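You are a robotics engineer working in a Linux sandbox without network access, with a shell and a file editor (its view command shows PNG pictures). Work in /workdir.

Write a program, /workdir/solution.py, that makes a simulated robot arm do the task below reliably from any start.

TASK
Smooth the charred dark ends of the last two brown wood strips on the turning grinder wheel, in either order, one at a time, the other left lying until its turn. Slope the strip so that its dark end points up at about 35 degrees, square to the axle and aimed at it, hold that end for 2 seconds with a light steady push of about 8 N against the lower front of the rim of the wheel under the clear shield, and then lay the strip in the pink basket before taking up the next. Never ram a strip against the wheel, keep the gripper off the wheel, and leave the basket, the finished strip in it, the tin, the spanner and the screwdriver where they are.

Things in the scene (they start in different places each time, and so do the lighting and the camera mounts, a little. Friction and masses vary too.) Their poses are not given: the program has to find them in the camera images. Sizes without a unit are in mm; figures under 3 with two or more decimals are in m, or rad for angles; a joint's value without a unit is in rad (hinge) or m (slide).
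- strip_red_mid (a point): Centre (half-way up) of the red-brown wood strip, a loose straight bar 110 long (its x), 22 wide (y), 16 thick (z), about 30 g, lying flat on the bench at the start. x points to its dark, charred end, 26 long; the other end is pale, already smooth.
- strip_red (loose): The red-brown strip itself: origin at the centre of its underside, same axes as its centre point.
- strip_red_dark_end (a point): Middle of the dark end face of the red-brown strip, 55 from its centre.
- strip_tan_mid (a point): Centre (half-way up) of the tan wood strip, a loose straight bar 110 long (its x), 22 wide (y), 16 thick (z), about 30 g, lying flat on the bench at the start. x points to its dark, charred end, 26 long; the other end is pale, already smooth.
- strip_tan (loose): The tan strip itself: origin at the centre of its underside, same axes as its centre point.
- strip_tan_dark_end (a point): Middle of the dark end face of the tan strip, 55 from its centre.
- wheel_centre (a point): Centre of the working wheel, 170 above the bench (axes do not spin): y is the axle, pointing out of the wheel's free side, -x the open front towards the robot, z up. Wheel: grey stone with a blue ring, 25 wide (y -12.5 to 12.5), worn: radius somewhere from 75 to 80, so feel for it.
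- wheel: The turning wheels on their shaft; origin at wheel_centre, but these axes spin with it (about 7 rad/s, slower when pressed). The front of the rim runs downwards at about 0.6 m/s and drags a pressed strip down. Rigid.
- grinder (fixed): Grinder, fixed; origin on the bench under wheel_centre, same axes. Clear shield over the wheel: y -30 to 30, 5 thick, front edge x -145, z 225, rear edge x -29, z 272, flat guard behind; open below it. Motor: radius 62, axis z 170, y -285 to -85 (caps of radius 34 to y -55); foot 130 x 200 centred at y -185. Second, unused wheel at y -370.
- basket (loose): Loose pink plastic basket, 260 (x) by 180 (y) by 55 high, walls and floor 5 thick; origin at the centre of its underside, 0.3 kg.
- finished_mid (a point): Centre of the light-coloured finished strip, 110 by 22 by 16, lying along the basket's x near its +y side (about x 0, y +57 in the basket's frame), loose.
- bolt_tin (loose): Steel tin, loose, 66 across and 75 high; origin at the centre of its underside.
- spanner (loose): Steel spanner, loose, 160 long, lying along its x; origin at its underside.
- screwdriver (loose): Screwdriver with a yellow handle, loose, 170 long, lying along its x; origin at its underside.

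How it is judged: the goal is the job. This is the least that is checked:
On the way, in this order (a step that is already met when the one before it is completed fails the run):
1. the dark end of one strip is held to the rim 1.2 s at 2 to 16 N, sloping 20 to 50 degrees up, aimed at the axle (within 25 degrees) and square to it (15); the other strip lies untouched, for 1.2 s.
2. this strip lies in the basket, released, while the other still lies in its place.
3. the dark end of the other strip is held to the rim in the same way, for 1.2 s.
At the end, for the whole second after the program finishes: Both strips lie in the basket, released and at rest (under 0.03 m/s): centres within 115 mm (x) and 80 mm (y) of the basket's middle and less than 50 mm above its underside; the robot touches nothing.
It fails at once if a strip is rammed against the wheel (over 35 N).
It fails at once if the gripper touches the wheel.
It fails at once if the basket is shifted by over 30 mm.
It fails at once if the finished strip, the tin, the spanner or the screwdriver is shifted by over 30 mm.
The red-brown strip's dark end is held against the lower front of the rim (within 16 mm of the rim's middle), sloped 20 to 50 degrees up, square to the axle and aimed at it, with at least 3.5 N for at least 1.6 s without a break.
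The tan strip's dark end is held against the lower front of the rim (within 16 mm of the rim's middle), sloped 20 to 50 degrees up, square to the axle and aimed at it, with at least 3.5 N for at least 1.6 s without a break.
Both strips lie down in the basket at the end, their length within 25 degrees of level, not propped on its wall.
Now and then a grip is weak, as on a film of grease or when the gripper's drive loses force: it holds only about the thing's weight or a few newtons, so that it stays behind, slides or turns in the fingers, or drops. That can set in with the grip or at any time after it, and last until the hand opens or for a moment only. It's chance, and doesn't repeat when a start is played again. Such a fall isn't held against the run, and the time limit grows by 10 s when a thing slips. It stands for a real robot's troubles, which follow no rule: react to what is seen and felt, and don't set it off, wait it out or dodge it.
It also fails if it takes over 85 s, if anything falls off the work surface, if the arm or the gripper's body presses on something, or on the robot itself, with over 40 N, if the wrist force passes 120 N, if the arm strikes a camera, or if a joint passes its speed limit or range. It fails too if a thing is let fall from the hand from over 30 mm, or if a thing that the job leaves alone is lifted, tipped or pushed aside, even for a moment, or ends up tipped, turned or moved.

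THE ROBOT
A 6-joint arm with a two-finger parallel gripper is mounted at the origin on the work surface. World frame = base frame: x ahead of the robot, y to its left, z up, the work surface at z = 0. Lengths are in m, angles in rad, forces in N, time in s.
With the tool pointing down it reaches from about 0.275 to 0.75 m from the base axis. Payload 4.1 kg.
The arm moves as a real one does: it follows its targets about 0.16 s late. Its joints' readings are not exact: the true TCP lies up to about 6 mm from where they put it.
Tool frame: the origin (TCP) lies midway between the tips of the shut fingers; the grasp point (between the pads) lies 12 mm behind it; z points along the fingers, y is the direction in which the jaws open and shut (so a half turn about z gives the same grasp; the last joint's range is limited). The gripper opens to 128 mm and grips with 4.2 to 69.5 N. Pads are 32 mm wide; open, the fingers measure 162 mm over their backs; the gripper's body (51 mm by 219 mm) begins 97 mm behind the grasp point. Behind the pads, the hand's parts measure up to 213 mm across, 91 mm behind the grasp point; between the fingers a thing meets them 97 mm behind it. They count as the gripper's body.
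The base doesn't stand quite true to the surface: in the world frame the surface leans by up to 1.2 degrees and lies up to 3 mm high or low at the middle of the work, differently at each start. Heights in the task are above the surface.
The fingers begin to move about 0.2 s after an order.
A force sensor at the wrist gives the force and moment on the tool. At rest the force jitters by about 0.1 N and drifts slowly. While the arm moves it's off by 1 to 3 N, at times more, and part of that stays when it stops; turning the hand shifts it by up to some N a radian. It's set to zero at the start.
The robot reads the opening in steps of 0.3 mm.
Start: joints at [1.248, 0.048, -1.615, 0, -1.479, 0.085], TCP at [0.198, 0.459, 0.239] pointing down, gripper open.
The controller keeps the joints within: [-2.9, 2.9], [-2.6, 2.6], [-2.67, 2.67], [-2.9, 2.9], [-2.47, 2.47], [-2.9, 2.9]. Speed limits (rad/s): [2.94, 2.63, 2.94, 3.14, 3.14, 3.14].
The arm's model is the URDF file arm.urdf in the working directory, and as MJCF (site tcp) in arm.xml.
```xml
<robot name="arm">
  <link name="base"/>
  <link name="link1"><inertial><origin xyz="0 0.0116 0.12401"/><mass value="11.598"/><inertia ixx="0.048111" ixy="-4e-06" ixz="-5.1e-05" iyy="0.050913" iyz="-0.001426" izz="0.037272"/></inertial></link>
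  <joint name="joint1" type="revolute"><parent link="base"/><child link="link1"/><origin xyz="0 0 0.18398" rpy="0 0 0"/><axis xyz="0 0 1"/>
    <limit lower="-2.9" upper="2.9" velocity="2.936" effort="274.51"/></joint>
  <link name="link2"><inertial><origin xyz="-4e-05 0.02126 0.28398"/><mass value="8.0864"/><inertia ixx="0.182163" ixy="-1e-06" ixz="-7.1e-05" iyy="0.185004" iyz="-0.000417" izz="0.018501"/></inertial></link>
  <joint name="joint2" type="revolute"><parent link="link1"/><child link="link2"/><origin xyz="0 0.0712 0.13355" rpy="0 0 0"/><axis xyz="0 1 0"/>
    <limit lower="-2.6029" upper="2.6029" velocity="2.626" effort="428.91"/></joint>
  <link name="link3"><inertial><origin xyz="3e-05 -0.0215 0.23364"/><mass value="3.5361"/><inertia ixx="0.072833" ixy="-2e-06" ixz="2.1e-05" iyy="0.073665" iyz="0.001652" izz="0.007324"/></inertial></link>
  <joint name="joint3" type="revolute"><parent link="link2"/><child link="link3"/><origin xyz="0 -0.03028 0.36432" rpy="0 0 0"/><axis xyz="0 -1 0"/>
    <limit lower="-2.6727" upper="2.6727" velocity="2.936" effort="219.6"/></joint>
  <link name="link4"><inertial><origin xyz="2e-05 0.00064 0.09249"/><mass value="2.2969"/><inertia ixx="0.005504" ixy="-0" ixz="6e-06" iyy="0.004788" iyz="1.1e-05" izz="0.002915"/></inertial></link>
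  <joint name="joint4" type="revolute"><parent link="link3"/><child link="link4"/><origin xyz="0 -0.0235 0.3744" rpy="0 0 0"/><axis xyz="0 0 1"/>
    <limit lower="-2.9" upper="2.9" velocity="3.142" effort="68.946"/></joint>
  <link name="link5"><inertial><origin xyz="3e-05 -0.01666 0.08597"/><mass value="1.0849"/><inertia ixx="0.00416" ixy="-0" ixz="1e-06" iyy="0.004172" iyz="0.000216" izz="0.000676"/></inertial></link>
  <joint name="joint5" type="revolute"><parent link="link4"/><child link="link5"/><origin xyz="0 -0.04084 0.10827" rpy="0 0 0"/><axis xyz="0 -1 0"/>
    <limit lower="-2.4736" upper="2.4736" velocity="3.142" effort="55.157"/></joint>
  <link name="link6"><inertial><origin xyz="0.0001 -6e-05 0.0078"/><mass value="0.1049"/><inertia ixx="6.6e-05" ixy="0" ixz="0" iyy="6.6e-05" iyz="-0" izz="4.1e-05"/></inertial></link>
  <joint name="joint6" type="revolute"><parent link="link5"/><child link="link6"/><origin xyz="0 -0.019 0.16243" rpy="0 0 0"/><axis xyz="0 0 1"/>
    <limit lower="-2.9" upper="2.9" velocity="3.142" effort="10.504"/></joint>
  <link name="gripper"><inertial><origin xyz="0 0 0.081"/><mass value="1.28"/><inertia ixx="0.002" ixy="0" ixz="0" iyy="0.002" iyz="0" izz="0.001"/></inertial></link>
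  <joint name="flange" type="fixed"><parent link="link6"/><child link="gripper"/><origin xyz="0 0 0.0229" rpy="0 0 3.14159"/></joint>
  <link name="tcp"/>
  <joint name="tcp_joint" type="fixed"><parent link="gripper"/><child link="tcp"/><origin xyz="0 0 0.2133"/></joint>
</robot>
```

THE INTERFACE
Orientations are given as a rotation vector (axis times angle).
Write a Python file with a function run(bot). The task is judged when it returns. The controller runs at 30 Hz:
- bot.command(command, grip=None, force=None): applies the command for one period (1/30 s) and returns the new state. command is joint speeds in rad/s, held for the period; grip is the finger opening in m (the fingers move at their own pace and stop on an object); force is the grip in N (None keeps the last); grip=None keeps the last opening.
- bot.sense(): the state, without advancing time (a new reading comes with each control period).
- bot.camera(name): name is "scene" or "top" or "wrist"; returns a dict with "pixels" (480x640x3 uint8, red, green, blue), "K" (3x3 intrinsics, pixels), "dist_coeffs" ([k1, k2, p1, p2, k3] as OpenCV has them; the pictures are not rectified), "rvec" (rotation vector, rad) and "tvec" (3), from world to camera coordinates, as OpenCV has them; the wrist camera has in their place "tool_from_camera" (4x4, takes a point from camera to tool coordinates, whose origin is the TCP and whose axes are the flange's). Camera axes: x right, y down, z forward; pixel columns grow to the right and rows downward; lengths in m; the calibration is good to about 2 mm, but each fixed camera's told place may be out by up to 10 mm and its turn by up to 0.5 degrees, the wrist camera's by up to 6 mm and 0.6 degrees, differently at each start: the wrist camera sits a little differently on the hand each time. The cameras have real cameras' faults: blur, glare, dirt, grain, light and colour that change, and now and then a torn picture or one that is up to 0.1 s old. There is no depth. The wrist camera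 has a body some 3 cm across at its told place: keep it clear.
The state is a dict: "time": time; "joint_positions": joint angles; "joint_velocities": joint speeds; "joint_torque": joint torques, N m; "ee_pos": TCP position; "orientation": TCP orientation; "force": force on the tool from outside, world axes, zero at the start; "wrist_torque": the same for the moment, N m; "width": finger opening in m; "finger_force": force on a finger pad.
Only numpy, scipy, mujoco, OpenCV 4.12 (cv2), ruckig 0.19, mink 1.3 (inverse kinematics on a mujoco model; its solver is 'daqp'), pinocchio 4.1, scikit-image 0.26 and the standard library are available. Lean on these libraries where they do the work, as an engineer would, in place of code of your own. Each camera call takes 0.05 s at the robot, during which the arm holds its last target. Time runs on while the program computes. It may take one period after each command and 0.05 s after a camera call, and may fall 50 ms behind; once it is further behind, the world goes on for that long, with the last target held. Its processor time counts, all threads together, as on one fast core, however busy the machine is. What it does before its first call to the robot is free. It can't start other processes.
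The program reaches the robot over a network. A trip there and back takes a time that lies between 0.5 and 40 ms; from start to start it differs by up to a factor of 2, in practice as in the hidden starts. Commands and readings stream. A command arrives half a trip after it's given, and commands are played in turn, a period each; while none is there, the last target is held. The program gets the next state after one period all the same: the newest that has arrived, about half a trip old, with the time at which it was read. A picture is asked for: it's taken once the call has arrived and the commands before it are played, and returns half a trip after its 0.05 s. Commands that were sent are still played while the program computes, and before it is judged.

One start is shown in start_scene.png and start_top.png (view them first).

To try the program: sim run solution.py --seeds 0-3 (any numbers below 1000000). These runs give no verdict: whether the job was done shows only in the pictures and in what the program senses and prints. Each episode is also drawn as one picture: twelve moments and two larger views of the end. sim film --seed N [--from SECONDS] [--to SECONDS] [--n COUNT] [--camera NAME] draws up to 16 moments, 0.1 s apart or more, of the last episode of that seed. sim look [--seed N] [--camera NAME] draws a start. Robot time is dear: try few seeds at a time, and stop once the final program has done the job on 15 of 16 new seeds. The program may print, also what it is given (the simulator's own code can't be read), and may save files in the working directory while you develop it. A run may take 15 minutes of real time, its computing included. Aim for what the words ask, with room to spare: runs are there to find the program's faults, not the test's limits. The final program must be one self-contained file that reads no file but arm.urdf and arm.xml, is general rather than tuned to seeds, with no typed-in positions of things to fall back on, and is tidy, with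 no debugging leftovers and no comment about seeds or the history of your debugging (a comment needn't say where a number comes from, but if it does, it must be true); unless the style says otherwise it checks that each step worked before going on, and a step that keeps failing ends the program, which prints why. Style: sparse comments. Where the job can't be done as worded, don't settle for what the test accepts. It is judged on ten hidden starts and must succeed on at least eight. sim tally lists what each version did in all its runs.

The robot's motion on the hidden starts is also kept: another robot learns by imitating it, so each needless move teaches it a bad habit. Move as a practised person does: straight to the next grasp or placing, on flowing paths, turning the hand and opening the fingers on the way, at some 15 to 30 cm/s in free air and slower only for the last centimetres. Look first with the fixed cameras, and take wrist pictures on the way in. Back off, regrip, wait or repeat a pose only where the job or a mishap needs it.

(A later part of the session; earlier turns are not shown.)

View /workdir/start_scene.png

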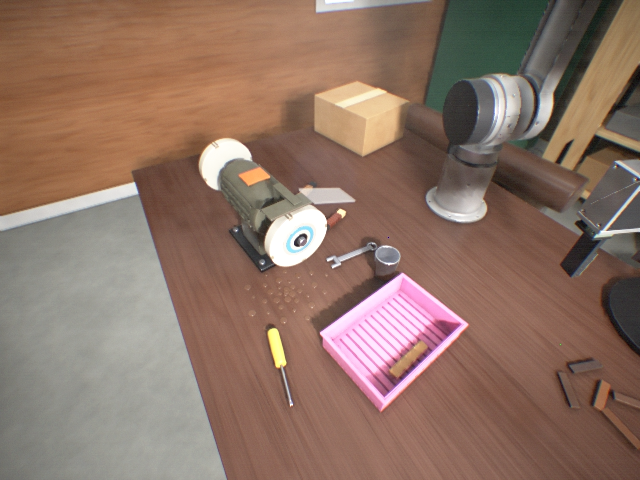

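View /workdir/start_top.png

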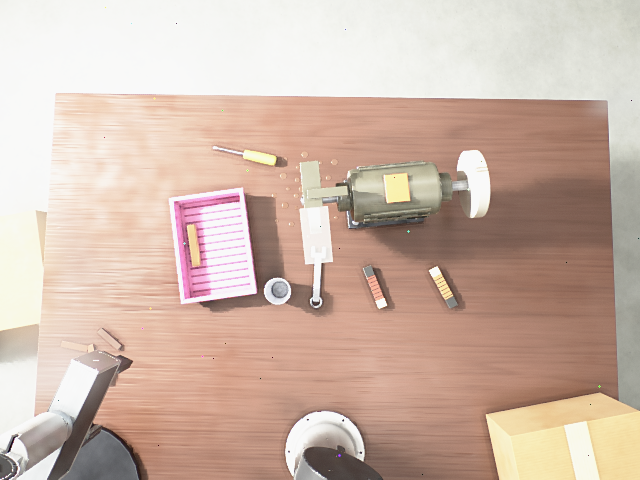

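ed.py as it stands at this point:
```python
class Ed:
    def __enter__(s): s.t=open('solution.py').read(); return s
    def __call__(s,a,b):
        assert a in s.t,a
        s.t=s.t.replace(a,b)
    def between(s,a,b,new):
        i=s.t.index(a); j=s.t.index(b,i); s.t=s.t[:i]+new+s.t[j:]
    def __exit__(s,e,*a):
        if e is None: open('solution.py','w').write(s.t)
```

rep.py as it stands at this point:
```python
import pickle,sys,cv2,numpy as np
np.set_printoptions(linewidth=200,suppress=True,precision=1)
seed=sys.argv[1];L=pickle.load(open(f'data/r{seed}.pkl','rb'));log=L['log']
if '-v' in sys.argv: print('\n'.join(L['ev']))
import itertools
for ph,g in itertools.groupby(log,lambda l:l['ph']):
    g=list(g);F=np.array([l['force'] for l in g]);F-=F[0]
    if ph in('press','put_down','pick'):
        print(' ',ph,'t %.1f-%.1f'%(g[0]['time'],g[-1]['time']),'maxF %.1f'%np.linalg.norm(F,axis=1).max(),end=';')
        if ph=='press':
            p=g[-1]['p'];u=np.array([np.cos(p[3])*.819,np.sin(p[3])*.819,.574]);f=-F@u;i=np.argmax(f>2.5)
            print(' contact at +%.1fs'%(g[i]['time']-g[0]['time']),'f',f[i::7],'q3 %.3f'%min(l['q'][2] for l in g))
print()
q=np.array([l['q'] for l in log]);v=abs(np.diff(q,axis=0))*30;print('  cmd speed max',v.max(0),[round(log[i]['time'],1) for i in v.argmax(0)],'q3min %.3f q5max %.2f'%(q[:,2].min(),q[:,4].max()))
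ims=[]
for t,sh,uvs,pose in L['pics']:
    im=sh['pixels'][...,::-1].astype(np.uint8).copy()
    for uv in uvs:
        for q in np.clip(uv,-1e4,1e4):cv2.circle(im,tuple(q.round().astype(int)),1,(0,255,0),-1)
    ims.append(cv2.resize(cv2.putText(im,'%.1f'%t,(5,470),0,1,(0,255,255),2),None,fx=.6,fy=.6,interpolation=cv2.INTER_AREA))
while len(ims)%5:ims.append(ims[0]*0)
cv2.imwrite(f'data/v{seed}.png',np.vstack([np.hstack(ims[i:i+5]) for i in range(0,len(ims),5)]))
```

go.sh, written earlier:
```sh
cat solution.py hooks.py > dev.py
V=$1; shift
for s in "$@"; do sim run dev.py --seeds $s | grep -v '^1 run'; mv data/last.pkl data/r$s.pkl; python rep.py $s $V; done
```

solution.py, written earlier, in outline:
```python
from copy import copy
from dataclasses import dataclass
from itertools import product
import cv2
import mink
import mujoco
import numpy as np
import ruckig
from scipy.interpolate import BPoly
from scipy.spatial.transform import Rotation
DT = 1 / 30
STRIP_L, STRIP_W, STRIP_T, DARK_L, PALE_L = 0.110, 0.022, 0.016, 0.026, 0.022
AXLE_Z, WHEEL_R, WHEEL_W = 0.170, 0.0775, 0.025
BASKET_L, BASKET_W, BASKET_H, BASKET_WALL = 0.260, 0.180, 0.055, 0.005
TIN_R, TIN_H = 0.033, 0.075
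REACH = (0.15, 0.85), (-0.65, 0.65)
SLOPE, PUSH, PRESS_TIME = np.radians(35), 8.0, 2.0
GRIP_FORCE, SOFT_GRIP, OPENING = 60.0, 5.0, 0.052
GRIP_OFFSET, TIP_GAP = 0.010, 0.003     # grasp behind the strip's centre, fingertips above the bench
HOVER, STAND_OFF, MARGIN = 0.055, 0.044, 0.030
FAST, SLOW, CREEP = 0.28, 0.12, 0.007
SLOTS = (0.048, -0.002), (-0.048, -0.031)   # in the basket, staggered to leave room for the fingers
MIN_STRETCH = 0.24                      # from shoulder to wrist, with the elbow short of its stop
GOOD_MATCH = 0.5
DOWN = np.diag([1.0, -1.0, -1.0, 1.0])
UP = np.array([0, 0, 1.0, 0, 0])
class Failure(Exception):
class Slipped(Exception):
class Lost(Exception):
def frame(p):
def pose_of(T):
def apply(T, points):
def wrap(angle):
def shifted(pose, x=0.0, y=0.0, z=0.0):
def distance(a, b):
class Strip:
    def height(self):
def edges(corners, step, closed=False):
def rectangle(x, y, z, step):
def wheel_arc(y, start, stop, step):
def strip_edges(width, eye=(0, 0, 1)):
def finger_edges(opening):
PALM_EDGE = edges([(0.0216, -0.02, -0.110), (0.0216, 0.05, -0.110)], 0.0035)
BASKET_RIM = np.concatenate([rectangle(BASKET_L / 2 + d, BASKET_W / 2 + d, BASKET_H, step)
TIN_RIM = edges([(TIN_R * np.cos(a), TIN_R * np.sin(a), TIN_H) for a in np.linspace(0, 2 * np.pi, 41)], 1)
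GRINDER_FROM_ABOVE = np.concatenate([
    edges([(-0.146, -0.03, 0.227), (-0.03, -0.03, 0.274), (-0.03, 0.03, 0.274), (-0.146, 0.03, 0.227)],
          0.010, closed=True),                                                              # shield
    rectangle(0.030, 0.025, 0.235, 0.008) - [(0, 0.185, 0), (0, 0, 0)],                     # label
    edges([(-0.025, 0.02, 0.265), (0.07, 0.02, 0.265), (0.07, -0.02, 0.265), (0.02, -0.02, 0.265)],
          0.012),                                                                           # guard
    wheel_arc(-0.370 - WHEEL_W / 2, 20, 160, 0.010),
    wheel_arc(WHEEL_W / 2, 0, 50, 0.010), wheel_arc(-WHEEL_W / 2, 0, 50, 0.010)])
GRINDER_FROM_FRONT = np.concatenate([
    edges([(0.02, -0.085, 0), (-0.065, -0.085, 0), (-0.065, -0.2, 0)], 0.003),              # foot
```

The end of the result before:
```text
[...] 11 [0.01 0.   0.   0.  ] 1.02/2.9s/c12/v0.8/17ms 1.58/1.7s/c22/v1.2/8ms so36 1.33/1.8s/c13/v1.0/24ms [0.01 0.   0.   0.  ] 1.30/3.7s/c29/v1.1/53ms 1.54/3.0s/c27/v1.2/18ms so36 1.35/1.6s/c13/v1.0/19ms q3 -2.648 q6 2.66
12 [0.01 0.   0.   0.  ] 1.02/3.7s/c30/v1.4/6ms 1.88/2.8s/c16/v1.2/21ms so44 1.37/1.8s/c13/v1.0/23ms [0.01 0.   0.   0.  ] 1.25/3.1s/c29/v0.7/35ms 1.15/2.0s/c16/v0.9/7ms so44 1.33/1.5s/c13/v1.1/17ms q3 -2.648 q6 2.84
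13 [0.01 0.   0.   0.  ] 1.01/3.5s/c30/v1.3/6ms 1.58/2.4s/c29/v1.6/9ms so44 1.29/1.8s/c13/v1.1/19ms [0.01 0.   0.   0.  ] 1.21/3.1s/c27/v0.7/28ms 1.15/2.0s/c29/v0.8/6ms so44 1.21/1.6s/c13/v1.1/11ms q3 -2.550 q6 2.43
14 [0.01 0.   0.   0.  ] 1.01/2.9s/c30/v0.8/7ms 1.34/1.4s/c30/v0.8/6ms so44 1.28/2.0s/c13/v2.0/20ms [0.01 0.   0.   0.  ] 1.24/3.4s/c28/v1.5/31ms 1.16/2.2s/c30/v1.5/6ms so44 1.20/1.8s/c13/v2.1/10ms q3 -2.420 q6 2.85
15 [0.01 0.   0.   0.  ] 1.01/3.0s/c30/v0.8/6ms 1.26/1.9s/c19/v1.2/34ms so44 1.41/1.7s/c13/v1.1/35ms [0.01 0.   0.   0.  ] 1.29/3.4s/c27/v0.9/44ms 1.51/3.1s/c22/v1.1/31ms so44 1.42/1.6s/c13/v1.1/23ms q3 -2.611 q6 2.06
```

```bash
cd /workdir; python - <<'E'
from ed import Ed
with Ed() as r:
    r('''            for k in np.argsort(lengths):
                if slacks''','''            need = np.maximum(room - concession, np.minimum(room - 0.002, 0.006))
            for k in np.argsort(lengths):
                if slacks''')
    r("< room[k, i] - concession)","< need[k, i])")
E
bash go.sh -v 0 2 9 11 | grep -v 'find_thing\|calibrate'
```

```text
seed 0: stopped at 64.38 s: the program stopped with an error, or used up its computing time (64.38 s, 2.22 s of it while the program computed)
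  peaks (forces smoothed over 0.04 s; joint_speed as a share of its limit): {'wrist_N': 9.16, 'joint_speed': 0.66}
  printed:
    Traceback (most recent call last):
      File "/workdir/dev.py", line 983, in run
        finally: _pk.dump(_L,open('/workdir/data/last.pkl','wb'))
                 ~~~~~~~~^^^^^^^^^^^^^^^^^^^^^^^^^^^^^^^^^^^^^^^^
    OSError: [Errno 27] File too large
    strip 1 is smoothed and lies in the basket
    the strip is not under the hand: looking for the strip
    the strip is not under the hand: looking for the strip
    the strip is not under the hand: looking for the strip
    the strip is not under the hand: looking for the strip
    the strip is not under the hand: looking for the strip
    the strip is not under the hand: looking for the strip
    stopped: the strip keeps getting away
seed 0 drawn, picture: /workdir/pics/film_22_0.png
seed 2: ran (31.61 s, 0.35 s of it while the program computed)
  peaks (forces smoothed over 0.04 s; joint_speed as a share of its limit): {'wrist_N': 10.12, 'joint_speed': 0.66}
  printed:
    strip 1 is smoothed and lies in the basket
    strip 2 is smoothed and lies in the basket
seed 2 drawn, picture: /workdir/pics/film_23_2.png
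 0.00 survey
 0.00 pick
 0.00 choose_grasp ((0.019, 0, 0, 0), np.float64(0.009658984339994181))
 3.98    bands fit_strip_close d [ 1.5 -1.2 -1.9  0.   0. ] p [ 0.4458 -0.1286  0.0061  2.5085 -0.    ] match 0.85
 4.07    bands fit_strip_close d [ 1.2 -0.9 -0.9  0.   0. ] p [ 0.4454 -0.1285  0.0071  2.5102 -0.    ] match 0.84
 5.43 smooth
 7.88    bands still_sits d [ 1.2 -0.1  1.1  0.   0. ] p [ 0.0202 -0.0001  0.0061  0.      0.    ] match 0.62
 7.88    fit smooth d [ 1.8  2.3 -2.5  1.2 -0. ] p [ 0.6257  0.0103 -0.0035  0.0324 -0.    ] hits 0.66
 7.88 press
12.44 pressed True felt -2.1
12.81 lay_in_basket
14.82    bands still_sits d [ 1.7 -0.2  2.8  0.   0. ] p [ 0.0207 -0.0002  0.0078  0.      0.    ] match 0.66
14.82    fit lay_in_basket d [-9.6 -1.8  5.9 -7.1  0. ] p [0.5152 0.2973 0.005  0.4721 0.    ] hits 0.79
14.82 put_down
15.72 release
16.10    bands fit_strip_close d [-0.3 -0.3  2.1  0.   0. ] p [ 0.56    0.3179  0.0211  0.4719 -0.    ] match 0.86
16.10 floor err mm 3.1
16.10 pick
16.10 choose_grasp ((0.01, 0, 0, 0), np.float64(0.03))
19.28    bands fit_strip_close d [-0.   0.1 -1.   0.   0. ] p [ 0.4251 -0.2822  0.0061 -0.8086  0.    ] match 0.65
19.36    bands fit_strip_close d [-0.2  0.2 -0.9  0.   0. ] p [ 0.4243 -0.2815  0.0061 -0.8109  0.    ] match 0.67
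20.69 smooth
22.68    bands still_sits d [-1.2  0.1 -1.8  0.   0. ] p [0.0088 0.0001 0.0032 0.     0.    ] match 0.51
22.68    fit smooth d [ 8.3  2.7  2.6 -0.3  0. ] p [ 0.6339  0.013  -0.0009  0.0321 -0.    ] hits 0.80
22.68 press
25.84 pressed True felt 3.5
26.18 lay_in_basket
27.93    bands still_sits d [-1.2  0.1 -1.5  0.   0. ] p [0.0088 0.0001 0.0035 0.     0.    ] match 0.73
27.93 put_down
28.86 release
29.24    bands fit_strip_close d [-1.1 -0.4 -2.2  0.   0. ] p [ 0.4849  0.2473  0.0168  0.475  -0.    ] match 0.71
29.24 floor err mm -1.2
  pick t 0.8-5.4 maxF 2.8;  press t 7.9-12.4 maxF 7.9; contact at +2.4s f [3.  6.2 7.5 7.5 7.6 7.7 7.7 7.6 7.7 7.7] q3 -2.627
  put_down t 14.9-15.7 maxF 2.8;  pick t 16.1-20.7 maxF 2.8;  press t 22.7-25.8 maxF 9.8; contact at +1.0s f [7.3 6.6 8.7 8.6 8.7 8.7 8.7 9.  9.3 9.7] q3 -2.625
  put_down t 28.0-28.9 maxF 3.3;
  cmd speed max [0.9 1.  1.  1.1 1.1 2.2] [2.4, 14.3, 14.3, 7.4, 26.5, 7.0] q3min -2.631 q5max -0.37
seed 9: ran (30.37 s, 0.38 s of it while the program computed)
  peaks (forces smoothed over 0.04 s; joint_speed as a share of its limit): {'wrist_N': 8.59, 'joint_speed': 0.52}
  printed:
    strip 1 is smoothed and lies in the basket
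    strip 2 is smoothed and lies in the basket
seed 9 drawn, picture: /workdir/pics/film_24_9.png
 0.00 survey
 0.00 pick
 0.00 choose_grasp ((0.028, 0, 0, 0), np.float64(0.02151157610337524))
 3.73    bands fit_strip_close d [1.2 1.  4.6 0.  0. ] p [ 0.4517 -0.1212  0.0126  0.7466 -0.    ] match 0.81
 3.81    bands fit_strip_close d [2.  1.7 6.3 0.  0. ] p [ 0.4516 -0.1205  0.0143  0.7469  0.    ] match 0.82
 5.04 smooth
 6.72    bands still_sits d [-0.2  0.  -0.   0.   0. ] p [ 0.0278  0.      0.005   0.     -0.    ] match 0.57
 6.72    fit smooth d [ 5.7 -4.9  0.7  2.  -0. ] p [ 0.6573  0.0073  0.0071  0.2664 -0.    ] hits 0.66
 6.72 press
10.16 pressed True felt 5.4
10.46 lay_in_basket
12.57    bands still_sits d [-0.5  0.1 -1.1  0.   0. ] p [ 0.0275  0.0001  0.0039  0.     -0.    ] match 0.63
12.57    fit lay_in_basket d [-1.   0.3  4.9 -0.8 -0. ] p [ 0.5345  0.3245  0.0113  0.0473 -0.    ] hits 0.64
12.57 put_down
13.47 release
13.85    bands fit_strip_close d [-3.7  0.4 -9.4  0.   0. ] p [0.5815 0.3247 0.0158 0.036  0.    ] match 0.73
13.85 floor err mm -8.4
13.85 pick
13.85 choose_grasp ((0.01, 0, 0, 0), np.float64(0.03))
17.33    bands fit_strip_close d [ 0.9 -1.  -1.   0.   0. ] p [ 0.4101 -0.2908  0.0134  2.3598 -0.    ] match 0.71
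17.42    bands fit_strip_close d [ 0.6 -0.6  0.   0.   0. ] p [ 0.4096 -0.2903  0.0143  2.3582 -0.    ] match 0.72
18.72 smooth
21.00    bands still_sits d [ 0.5 -0.   0.4  0.   0. ] p [ 0.0105 -0.      0.0054  0.     -0.    ] match 0.59
21.00    fit smooth d [ 0.2  0.  -0.6  0.4 -0. ] p [ 0.6575  0.0073  0.0065  0.2668 -0.    ] hits 0.60
21.00 press
24.43 pressed True felt 7.4
24.73 lay_in_basket
26.68    bands still_sits d [ 0.1  0.  -0.7  0.   0. ] p [ 0.0101  0.      0.0043  0.     -0.    ] match 0.86
26.68 put_down
27.62 release
28.00    bands fit_strip_close d [ -3.9   0.6 -11.    0.    0. ] p [ 0.4887  0.2933  0.0142  0.0745 -0.    ] match 0.77
28.00 floor err mm -10.0
  pick t 0.8-5.0 maxF 3.1;  press t 6.8-10.2 maxF 8.7; contact at +1.3s f [3.  7.  8.6 8.6 8.6 8.5 8.6 8.6 8.6 8.6] q3 -2.392
  put_down t 12.6-13.5 maxF 3.0;  pick t 13.9-18.7 maxF 5.1;  press t 21.0-24.4 maxF 8.8; contact at +1.2s f [2.8 6.1 8.  8.2 8.4 8.4 8.6 8.5 8.6 8.7] q3 -2.370
  put_down t 26.7-27.6 maxF 3.6;
  cmd speed max [0.9 1.  1.  1.2 1.  1.8] [25.2, 5.5, 12.1, 25.0, 20.5, 25.1] q3min -2.397 q5max -0.52
seed 11: ran (31.64 s, 0.41 s of it while the program computed)
  peaks (forces smoothed over 0.04 s; joint_speed as a share of its limit): {'wrist_N': 8.72, 'joint_speed': 0.45}
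  printed:
    strip 1 is smoothed and lies in the basket
    strip 2 is smoothed and lies in the basket
seed 11 drawn, picture: /workdir/pics/film_25_11.png
 0.00 survey
 0.00 pick
 0.00 choose_grasp ((0.01, 0, 0, 0), np.float64(0.016368914528632893))
 3.78    bands fit_strip_close d [-0.4  0.4 -0.5  0.   0. ] p [ 0.4182 -0.1198  0.0075 -0.666  -0.    ] match 0.85
 3.88    bands fit_strip_close d [-0.4  0.5 -0.9  0.   0. ] p [ 0.4175 -0.119   0.0071 -0.6667 -0.    ] match 0.85
 5.31 smooth
 7.06    bands still_sits d [-1.9  0.2 -2.6  0.   0. ] p [ 0.0081  0.0002  0.0024  0.     -0.    ] match 0.74
 7.06    fit smooth d [10.5  1.6 -0.8  1.4  0. ] p [ 0.6288  0.0322 -0.0017  0.0136 -0.    ] hits 0.75
 7.06 press
10.79 pressed True felt 5.9
11.09 lay_in_basket
12.94    bands still_sits d [-1.8  0.1 -2.2  0.   0. ] p [ 0.0082  0.0001  0.0028  0.     -0.    ] match 0.80
12.94    fit lay_in_basket d [ 1.9  3.6 -3.1 -7.4  0. ] p [ 0.5014  0.2877 -0.0041  0.2821  0.    ] hits 0.99
12.94 put_down
13.91 release
14.29    bands fit_strip_close d [-1.5 -0.4 -0.7  0.   0. ] p [ 0.5463  0.2987  0.0092  0.2811 -0.    ] match 0.75
14.29 floor err mm 0.3
14.29 pick
14.29 choose_grasp ((0.01, 0, 0, 0), np.float64(0.03))
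18.13    bands fit_strip_close d [-0.2  0.1  1.9  0.   0. ] p [ 0.4655 -0.2826  0.009  -3.1262 -0.    ] match 0.85
18.22    bands fit_strip_close d [-0.1  0.2  2.8  0.   0. ] p [ 0.4652 -0.2824  0.0099 -3.126  -0.    ] match 0.85
19.48 smooth
22.43    bands still_sits d [ 1.4 -0.1  1.4  0.   0. ] p [ 0.0114 -0.0001  0.0064  0.      0.    ] match 0.85
22.43    fit smooth d [ 0.5 -6.3  0.  -0.3  0. ] p [ 0.6293  0.0258 -0.0017  0.0134  0.    ] hits 0.84
22.43 press
25.97 pressed True felt 7.7
26.27 lay_in_basket
27.95    bands still_sits d [ 1.  -0.   0.4  0.   0. ] p [ 0.011  -0.      0.0054  0.      0.    ] match 0.90
27.95 put_down
28.88 release
29.27    bands fit_strip_close d [-1.1 -0.3  0.   0.   0. ] p [ 0.4636  0.2447  0.0099  0.2922 -0.    ] match 0.79
29.27 floor err mm 1.0
  pick t 0.8-5.3 maxF 3.4;  press t 7.1-10.8 maxF 8.7; contact at +1.6s f [3.1 7.1 8.4 8.5 8.5 8.5 8.5 8.3 8.4 8.4] q3 -2.648
  put_down t 13.0-13.9 maxF 3.0;  pick t 14.4-19.5 maxF 4.0;  press t 22.5-26.0 maxF 8.2; contact at +1.3s f [2.8 5.3 8.  7.9 8.1 7.9 8.  7.9 8.  8.1] q3 -2.633
  put_down t 28.0-28.9 maxF 2.6;
  cmd speed max [0.9 1.2 1.  0.6 1.1 1.3] [2.7, 5.8, 12.4, 6.7, 21.9, 21.7] q3min -2.648 q5max -0.38
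Traceback (most recent call last):
  File "/workdir/rep.py", line 3, in <module>
    seed=sys.argv[1];L=pickle.load(open(f'data/r{seed}.pkl','rb'));log=L['log']
                       ~~~~~~~~~~~^^^^^^^^^^^^^^^^^^^^^^^^^^^^^^^^
_pickle.UnpicklingError: pickle data was truncated
```

View /workdir/pics/film_22_0.png

View /workdir/data/v9.png

View /workdir/data/v2.png

View /workdir/data/v11.png

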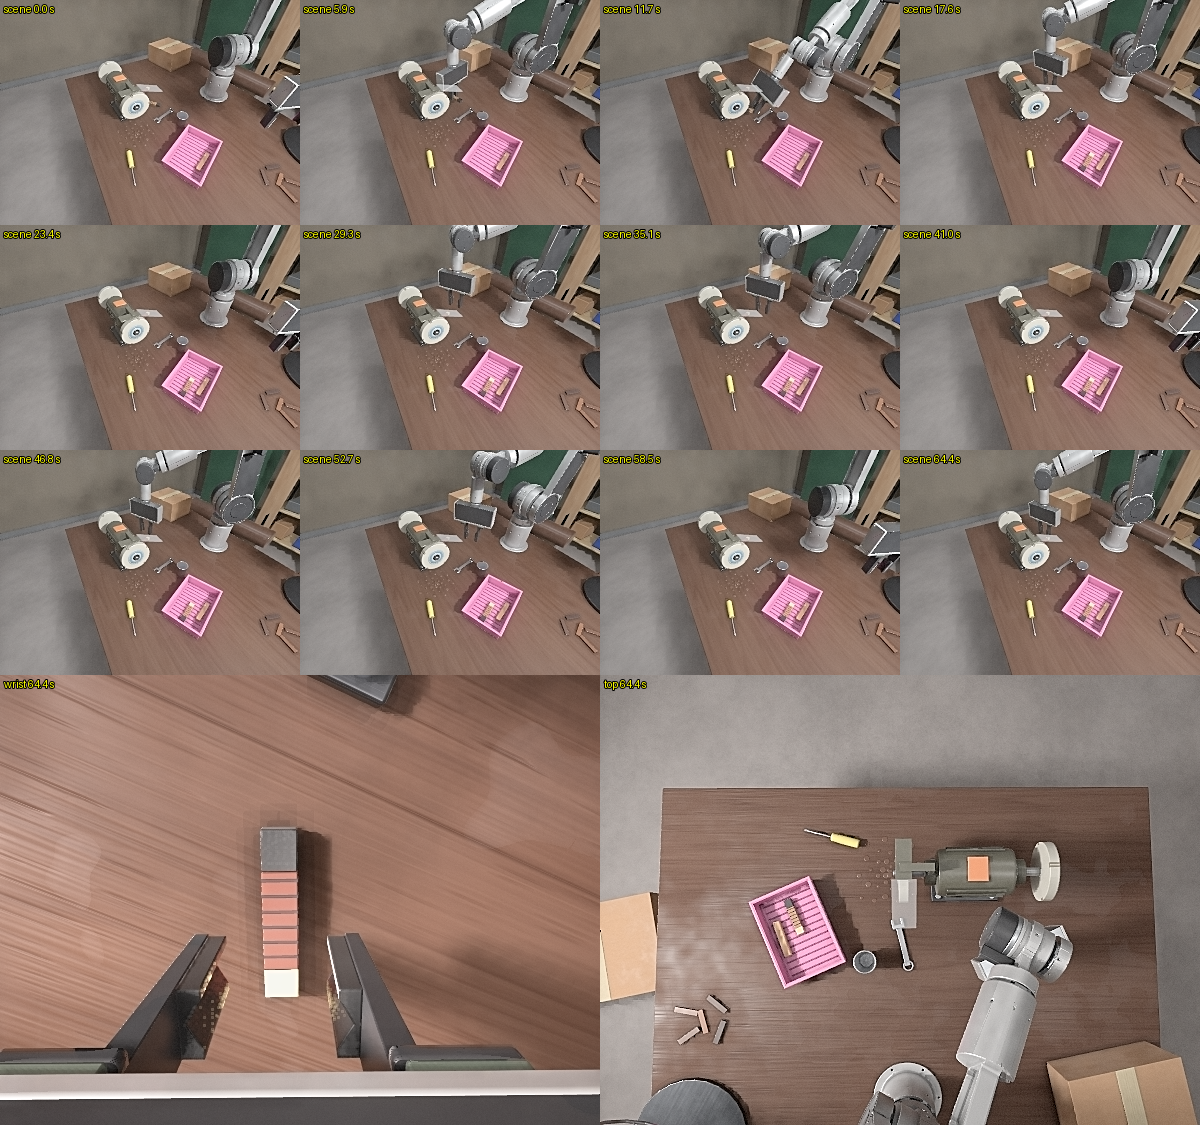

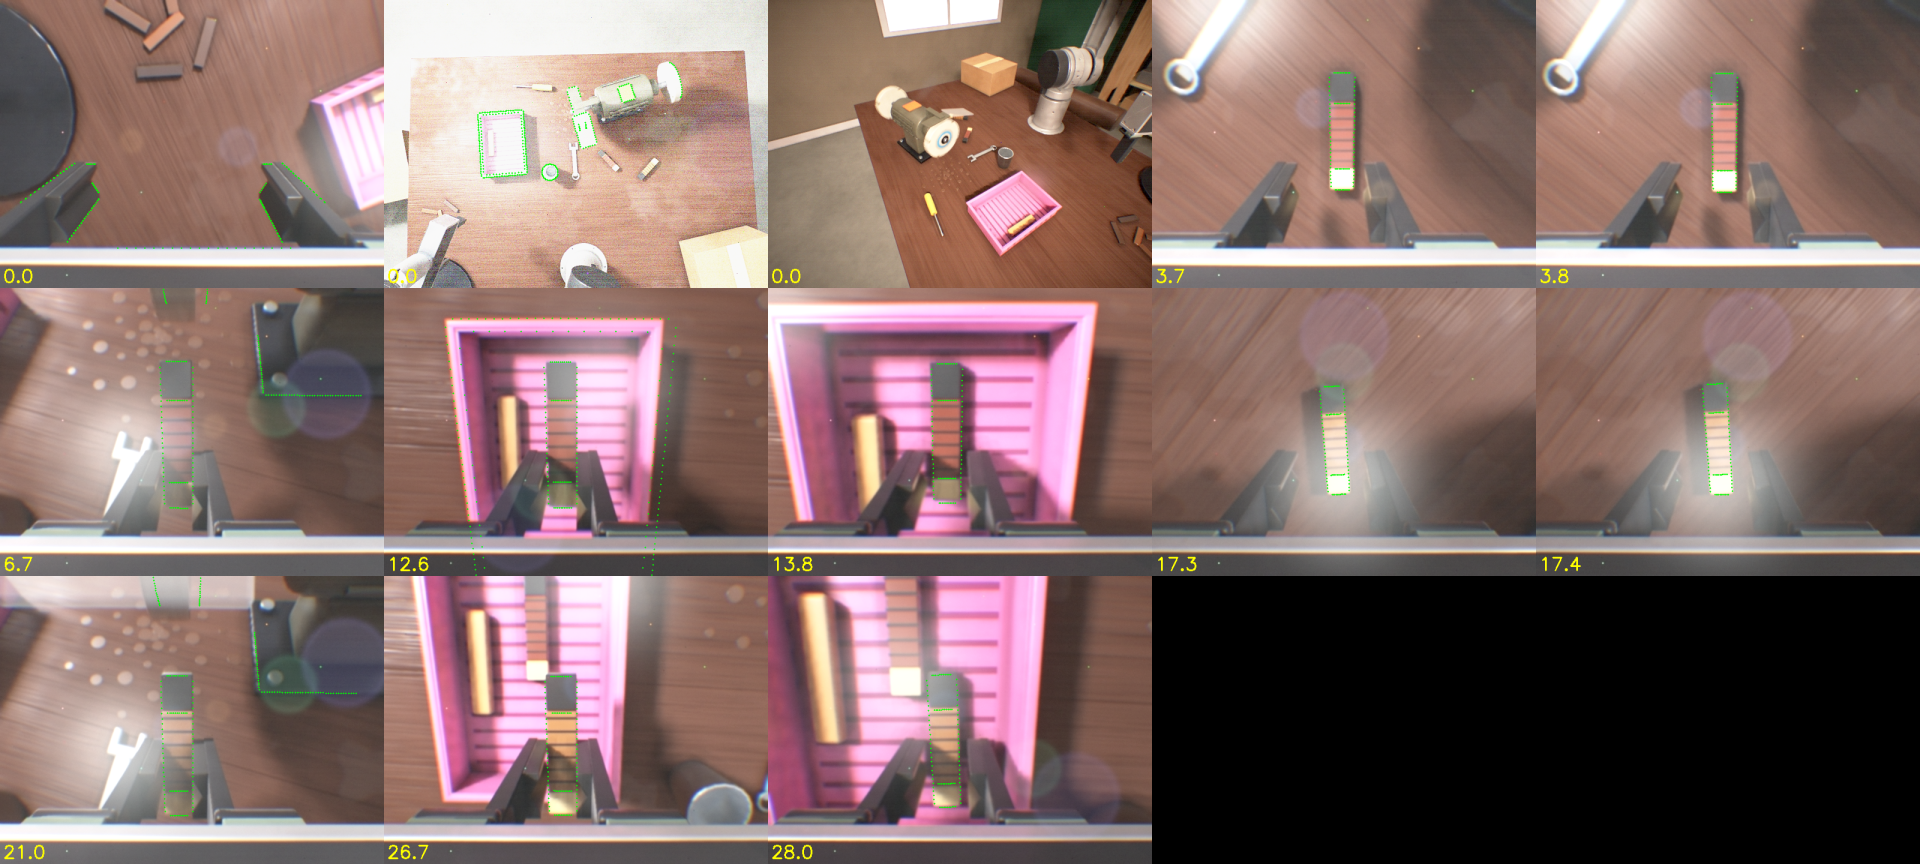

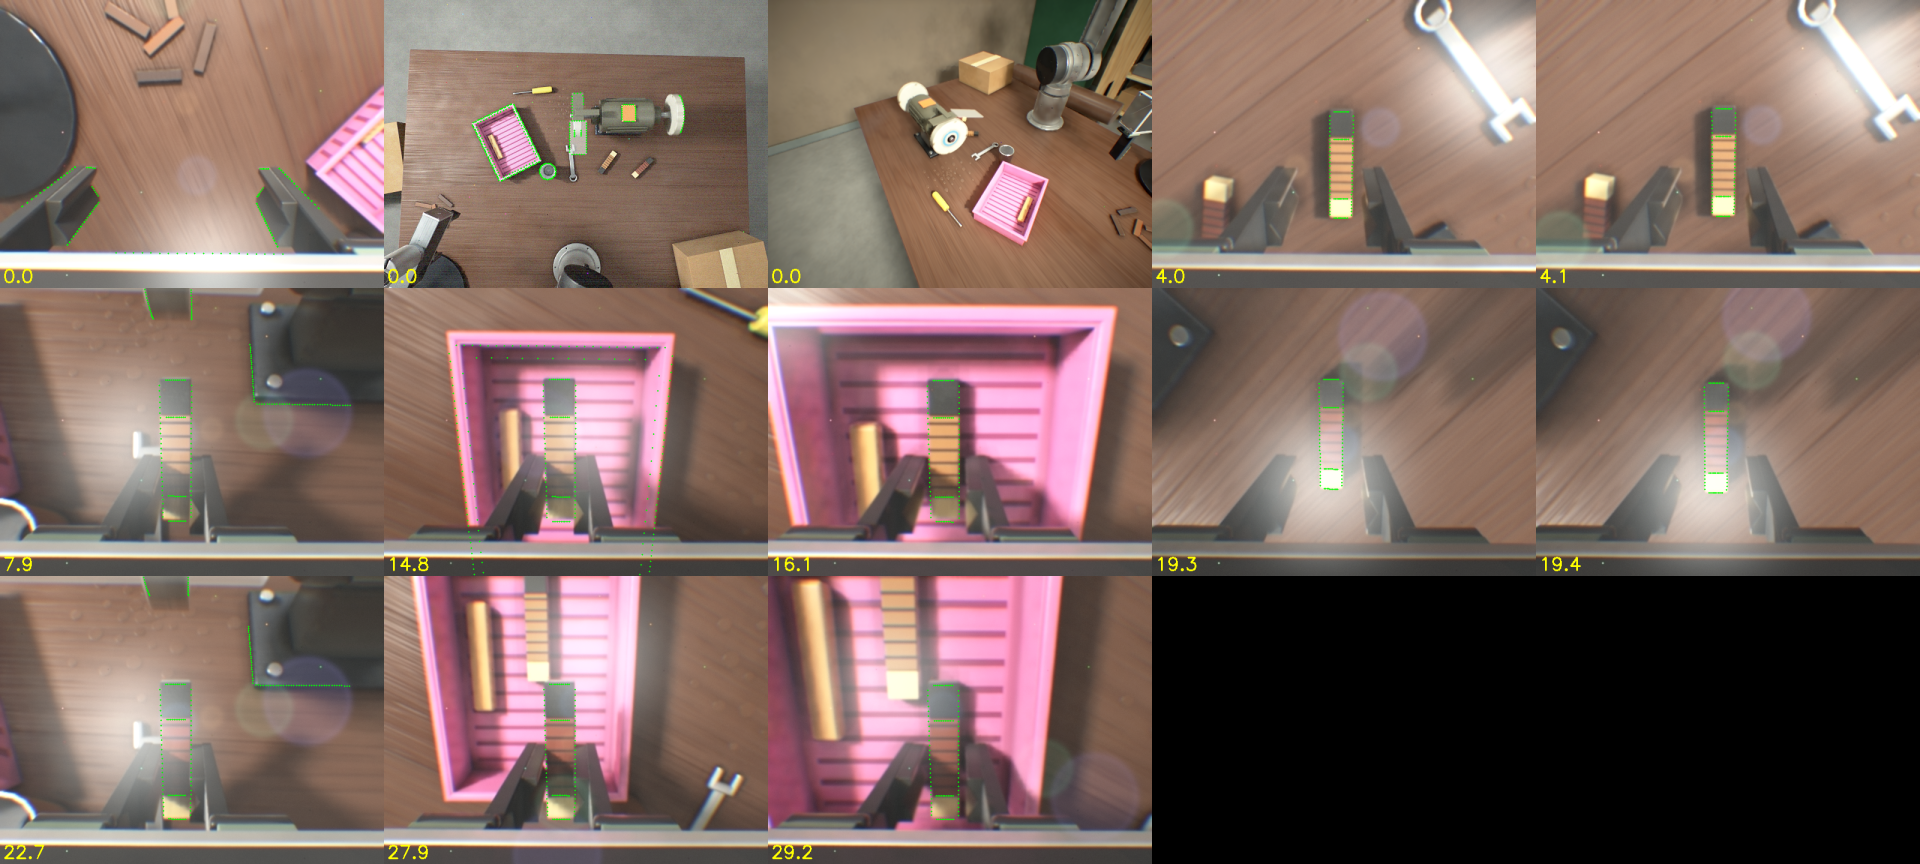

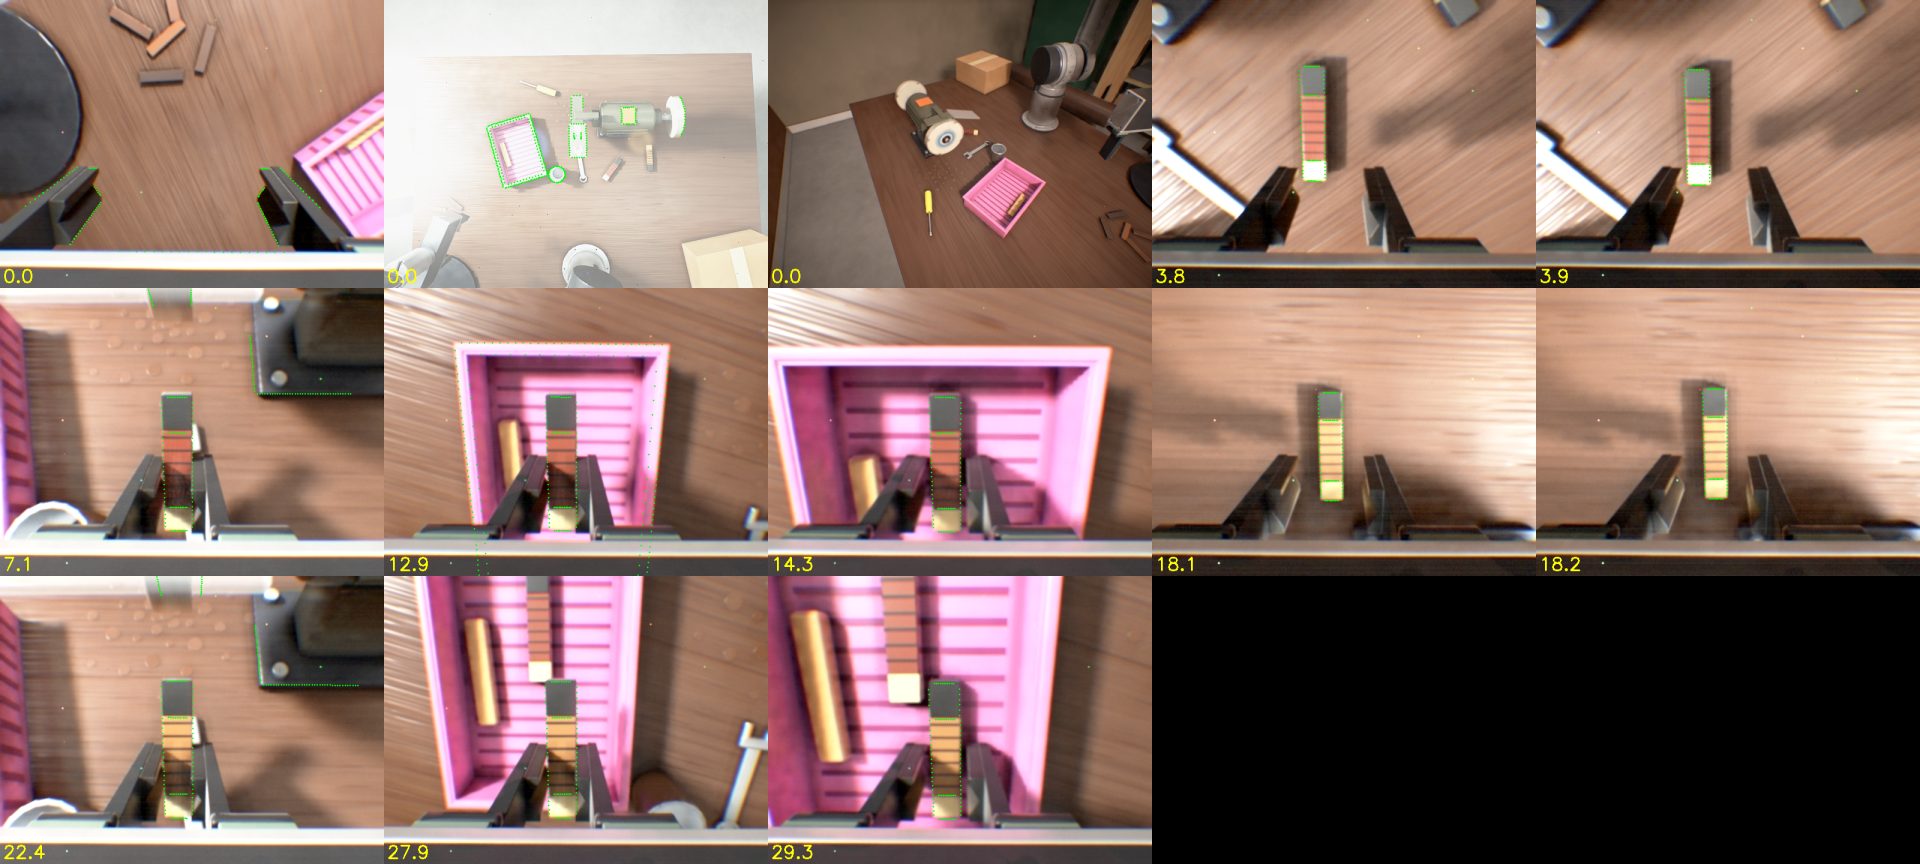

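```bash
cd /workdir; cat > b1.py <<'E'
import pickle
from solution import *
u=pickle._Unpickler(open('data/r0.pkl','rb'))
try:u.load()
except Exception as e:print(repr(e))
P=[x for x in u.memo.values() if isinstance(x,tuple) and len(x)==4 and isinstance(x[1],dict) and 'pixels' in x[1]]
log=[x for x in u.memo.values() if isinstance(x,dict) and 'ph' in x]
print(len(P),[round(p[0],1) for p in P])
pickle.dump({'pics':P[:20],'log':log,'ev':[]},open('data/r0.pkl','wb'))
E
python b1.py; python rep.py 0; mkdir -p old; cp data/r0.pkl data/r2.pkl data/r9.pkl data/r11.pkl data/r10.pkl old/
cat > b2.py <<'E'
import pickle,itertools
from solution import *
np.set_printoptions(linewidth=200,suppress=True,precision=1)
def cases(files):
  for f in files:
    L=pickle.load(open(f,'rb'))
    for ph,g in itertools.groupby(L['log'],lambda l:l['ph']):
        if ph!='press':continue
        g=list(g);t,sh,uv,pose=[p for p in L['pics'] if p[0]<=g[0]['time']][-1];l=g[-5]
        H=np.eye(4);H[:3,:3]=Rotation.from_rotvec(l['orientation']).as_matrix();H[:3,3]=l['ee_pos'];H=H@DOWN
        x=[float(e.split('p [')[1].split()[0]) for e in L['ev'] if 'still_sits' in e and float(e.split()[0])<=t+.02]
        yield f,View(sh,pose),H@frame(((x[-1] if x else .01)+.055,0,.005))
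if __name__=='__main__':
  ims=[]
  for f,v,T in cases([f'old/r{s}.pkl' for s in(0,2,9,10,11)]):
    im=v.rectify(T,np.arange(.03,-.03,-.0002),np.arange(.035,-.035,-.0002))[...,::-1].astype(np.uint8).copy()
    cv2.drawMarker(im,(175,150),(0,255,0),0,20);ims.append(im)
  while len(ims)%5:ims.append(ims[0]*0)
  cv2.imwrite('z1.png',np.vstack([np.hstack(ims[i:i+5]) for i in range(0,len(ims),5)]))
E
python b2.py
```

View /workdir/data/v0.png

View /workdir/z1.png

```text
EOFError()
44 [0, 0.0, 0.0, 3.7, 3.8, 3.9, 7.8, 13.7, 15.0, 18.0, 18.1, 18.2, 18.2, 18.3, 18.4, 19.1, 19.1, 23.1, 26.9, 27.0, 27.1, 27.2, 27.2, 27.3, 28.0, 28.0, 32.1, 35.9, 36.0, 36.0, 36.1, 36.2, 36.3, 36.9, 36.9, 41.0, 44.8, 44.9, 45.0, 45.0, 45.1, 45.2, 45.9, 45.9]
  pick t 0.8-5.2 maxF 6.7;  press t 7.8-11.4 maxF 9.0; contact at +1.2s f [2.7 5.2 8.1 8.9 8.8 8.8 8.8 8.8 8.7 8.9 8.9] q3 -2.587
  put_down t 13.7-14.6 maxF 3.1;  pick t 15.0-17.9 maxF 2.4;  pick t 23.6-26.9 maxF 5.4;  pick t 32.5-35.8 maxF 6.1;  pick t 41.4-44.7 maxF 6.2;  pick t 50.3-53.6 maxF 6.1;  pick t 59.3-62.6 maxF 5.7;
  cmd speed max [0.9 0.8 0.9 1.2 1.  2.2] [21.2, 13.1, 13.1, 7.0, 12.0, 6.6] q3min -2.590 q5max -0.37
```

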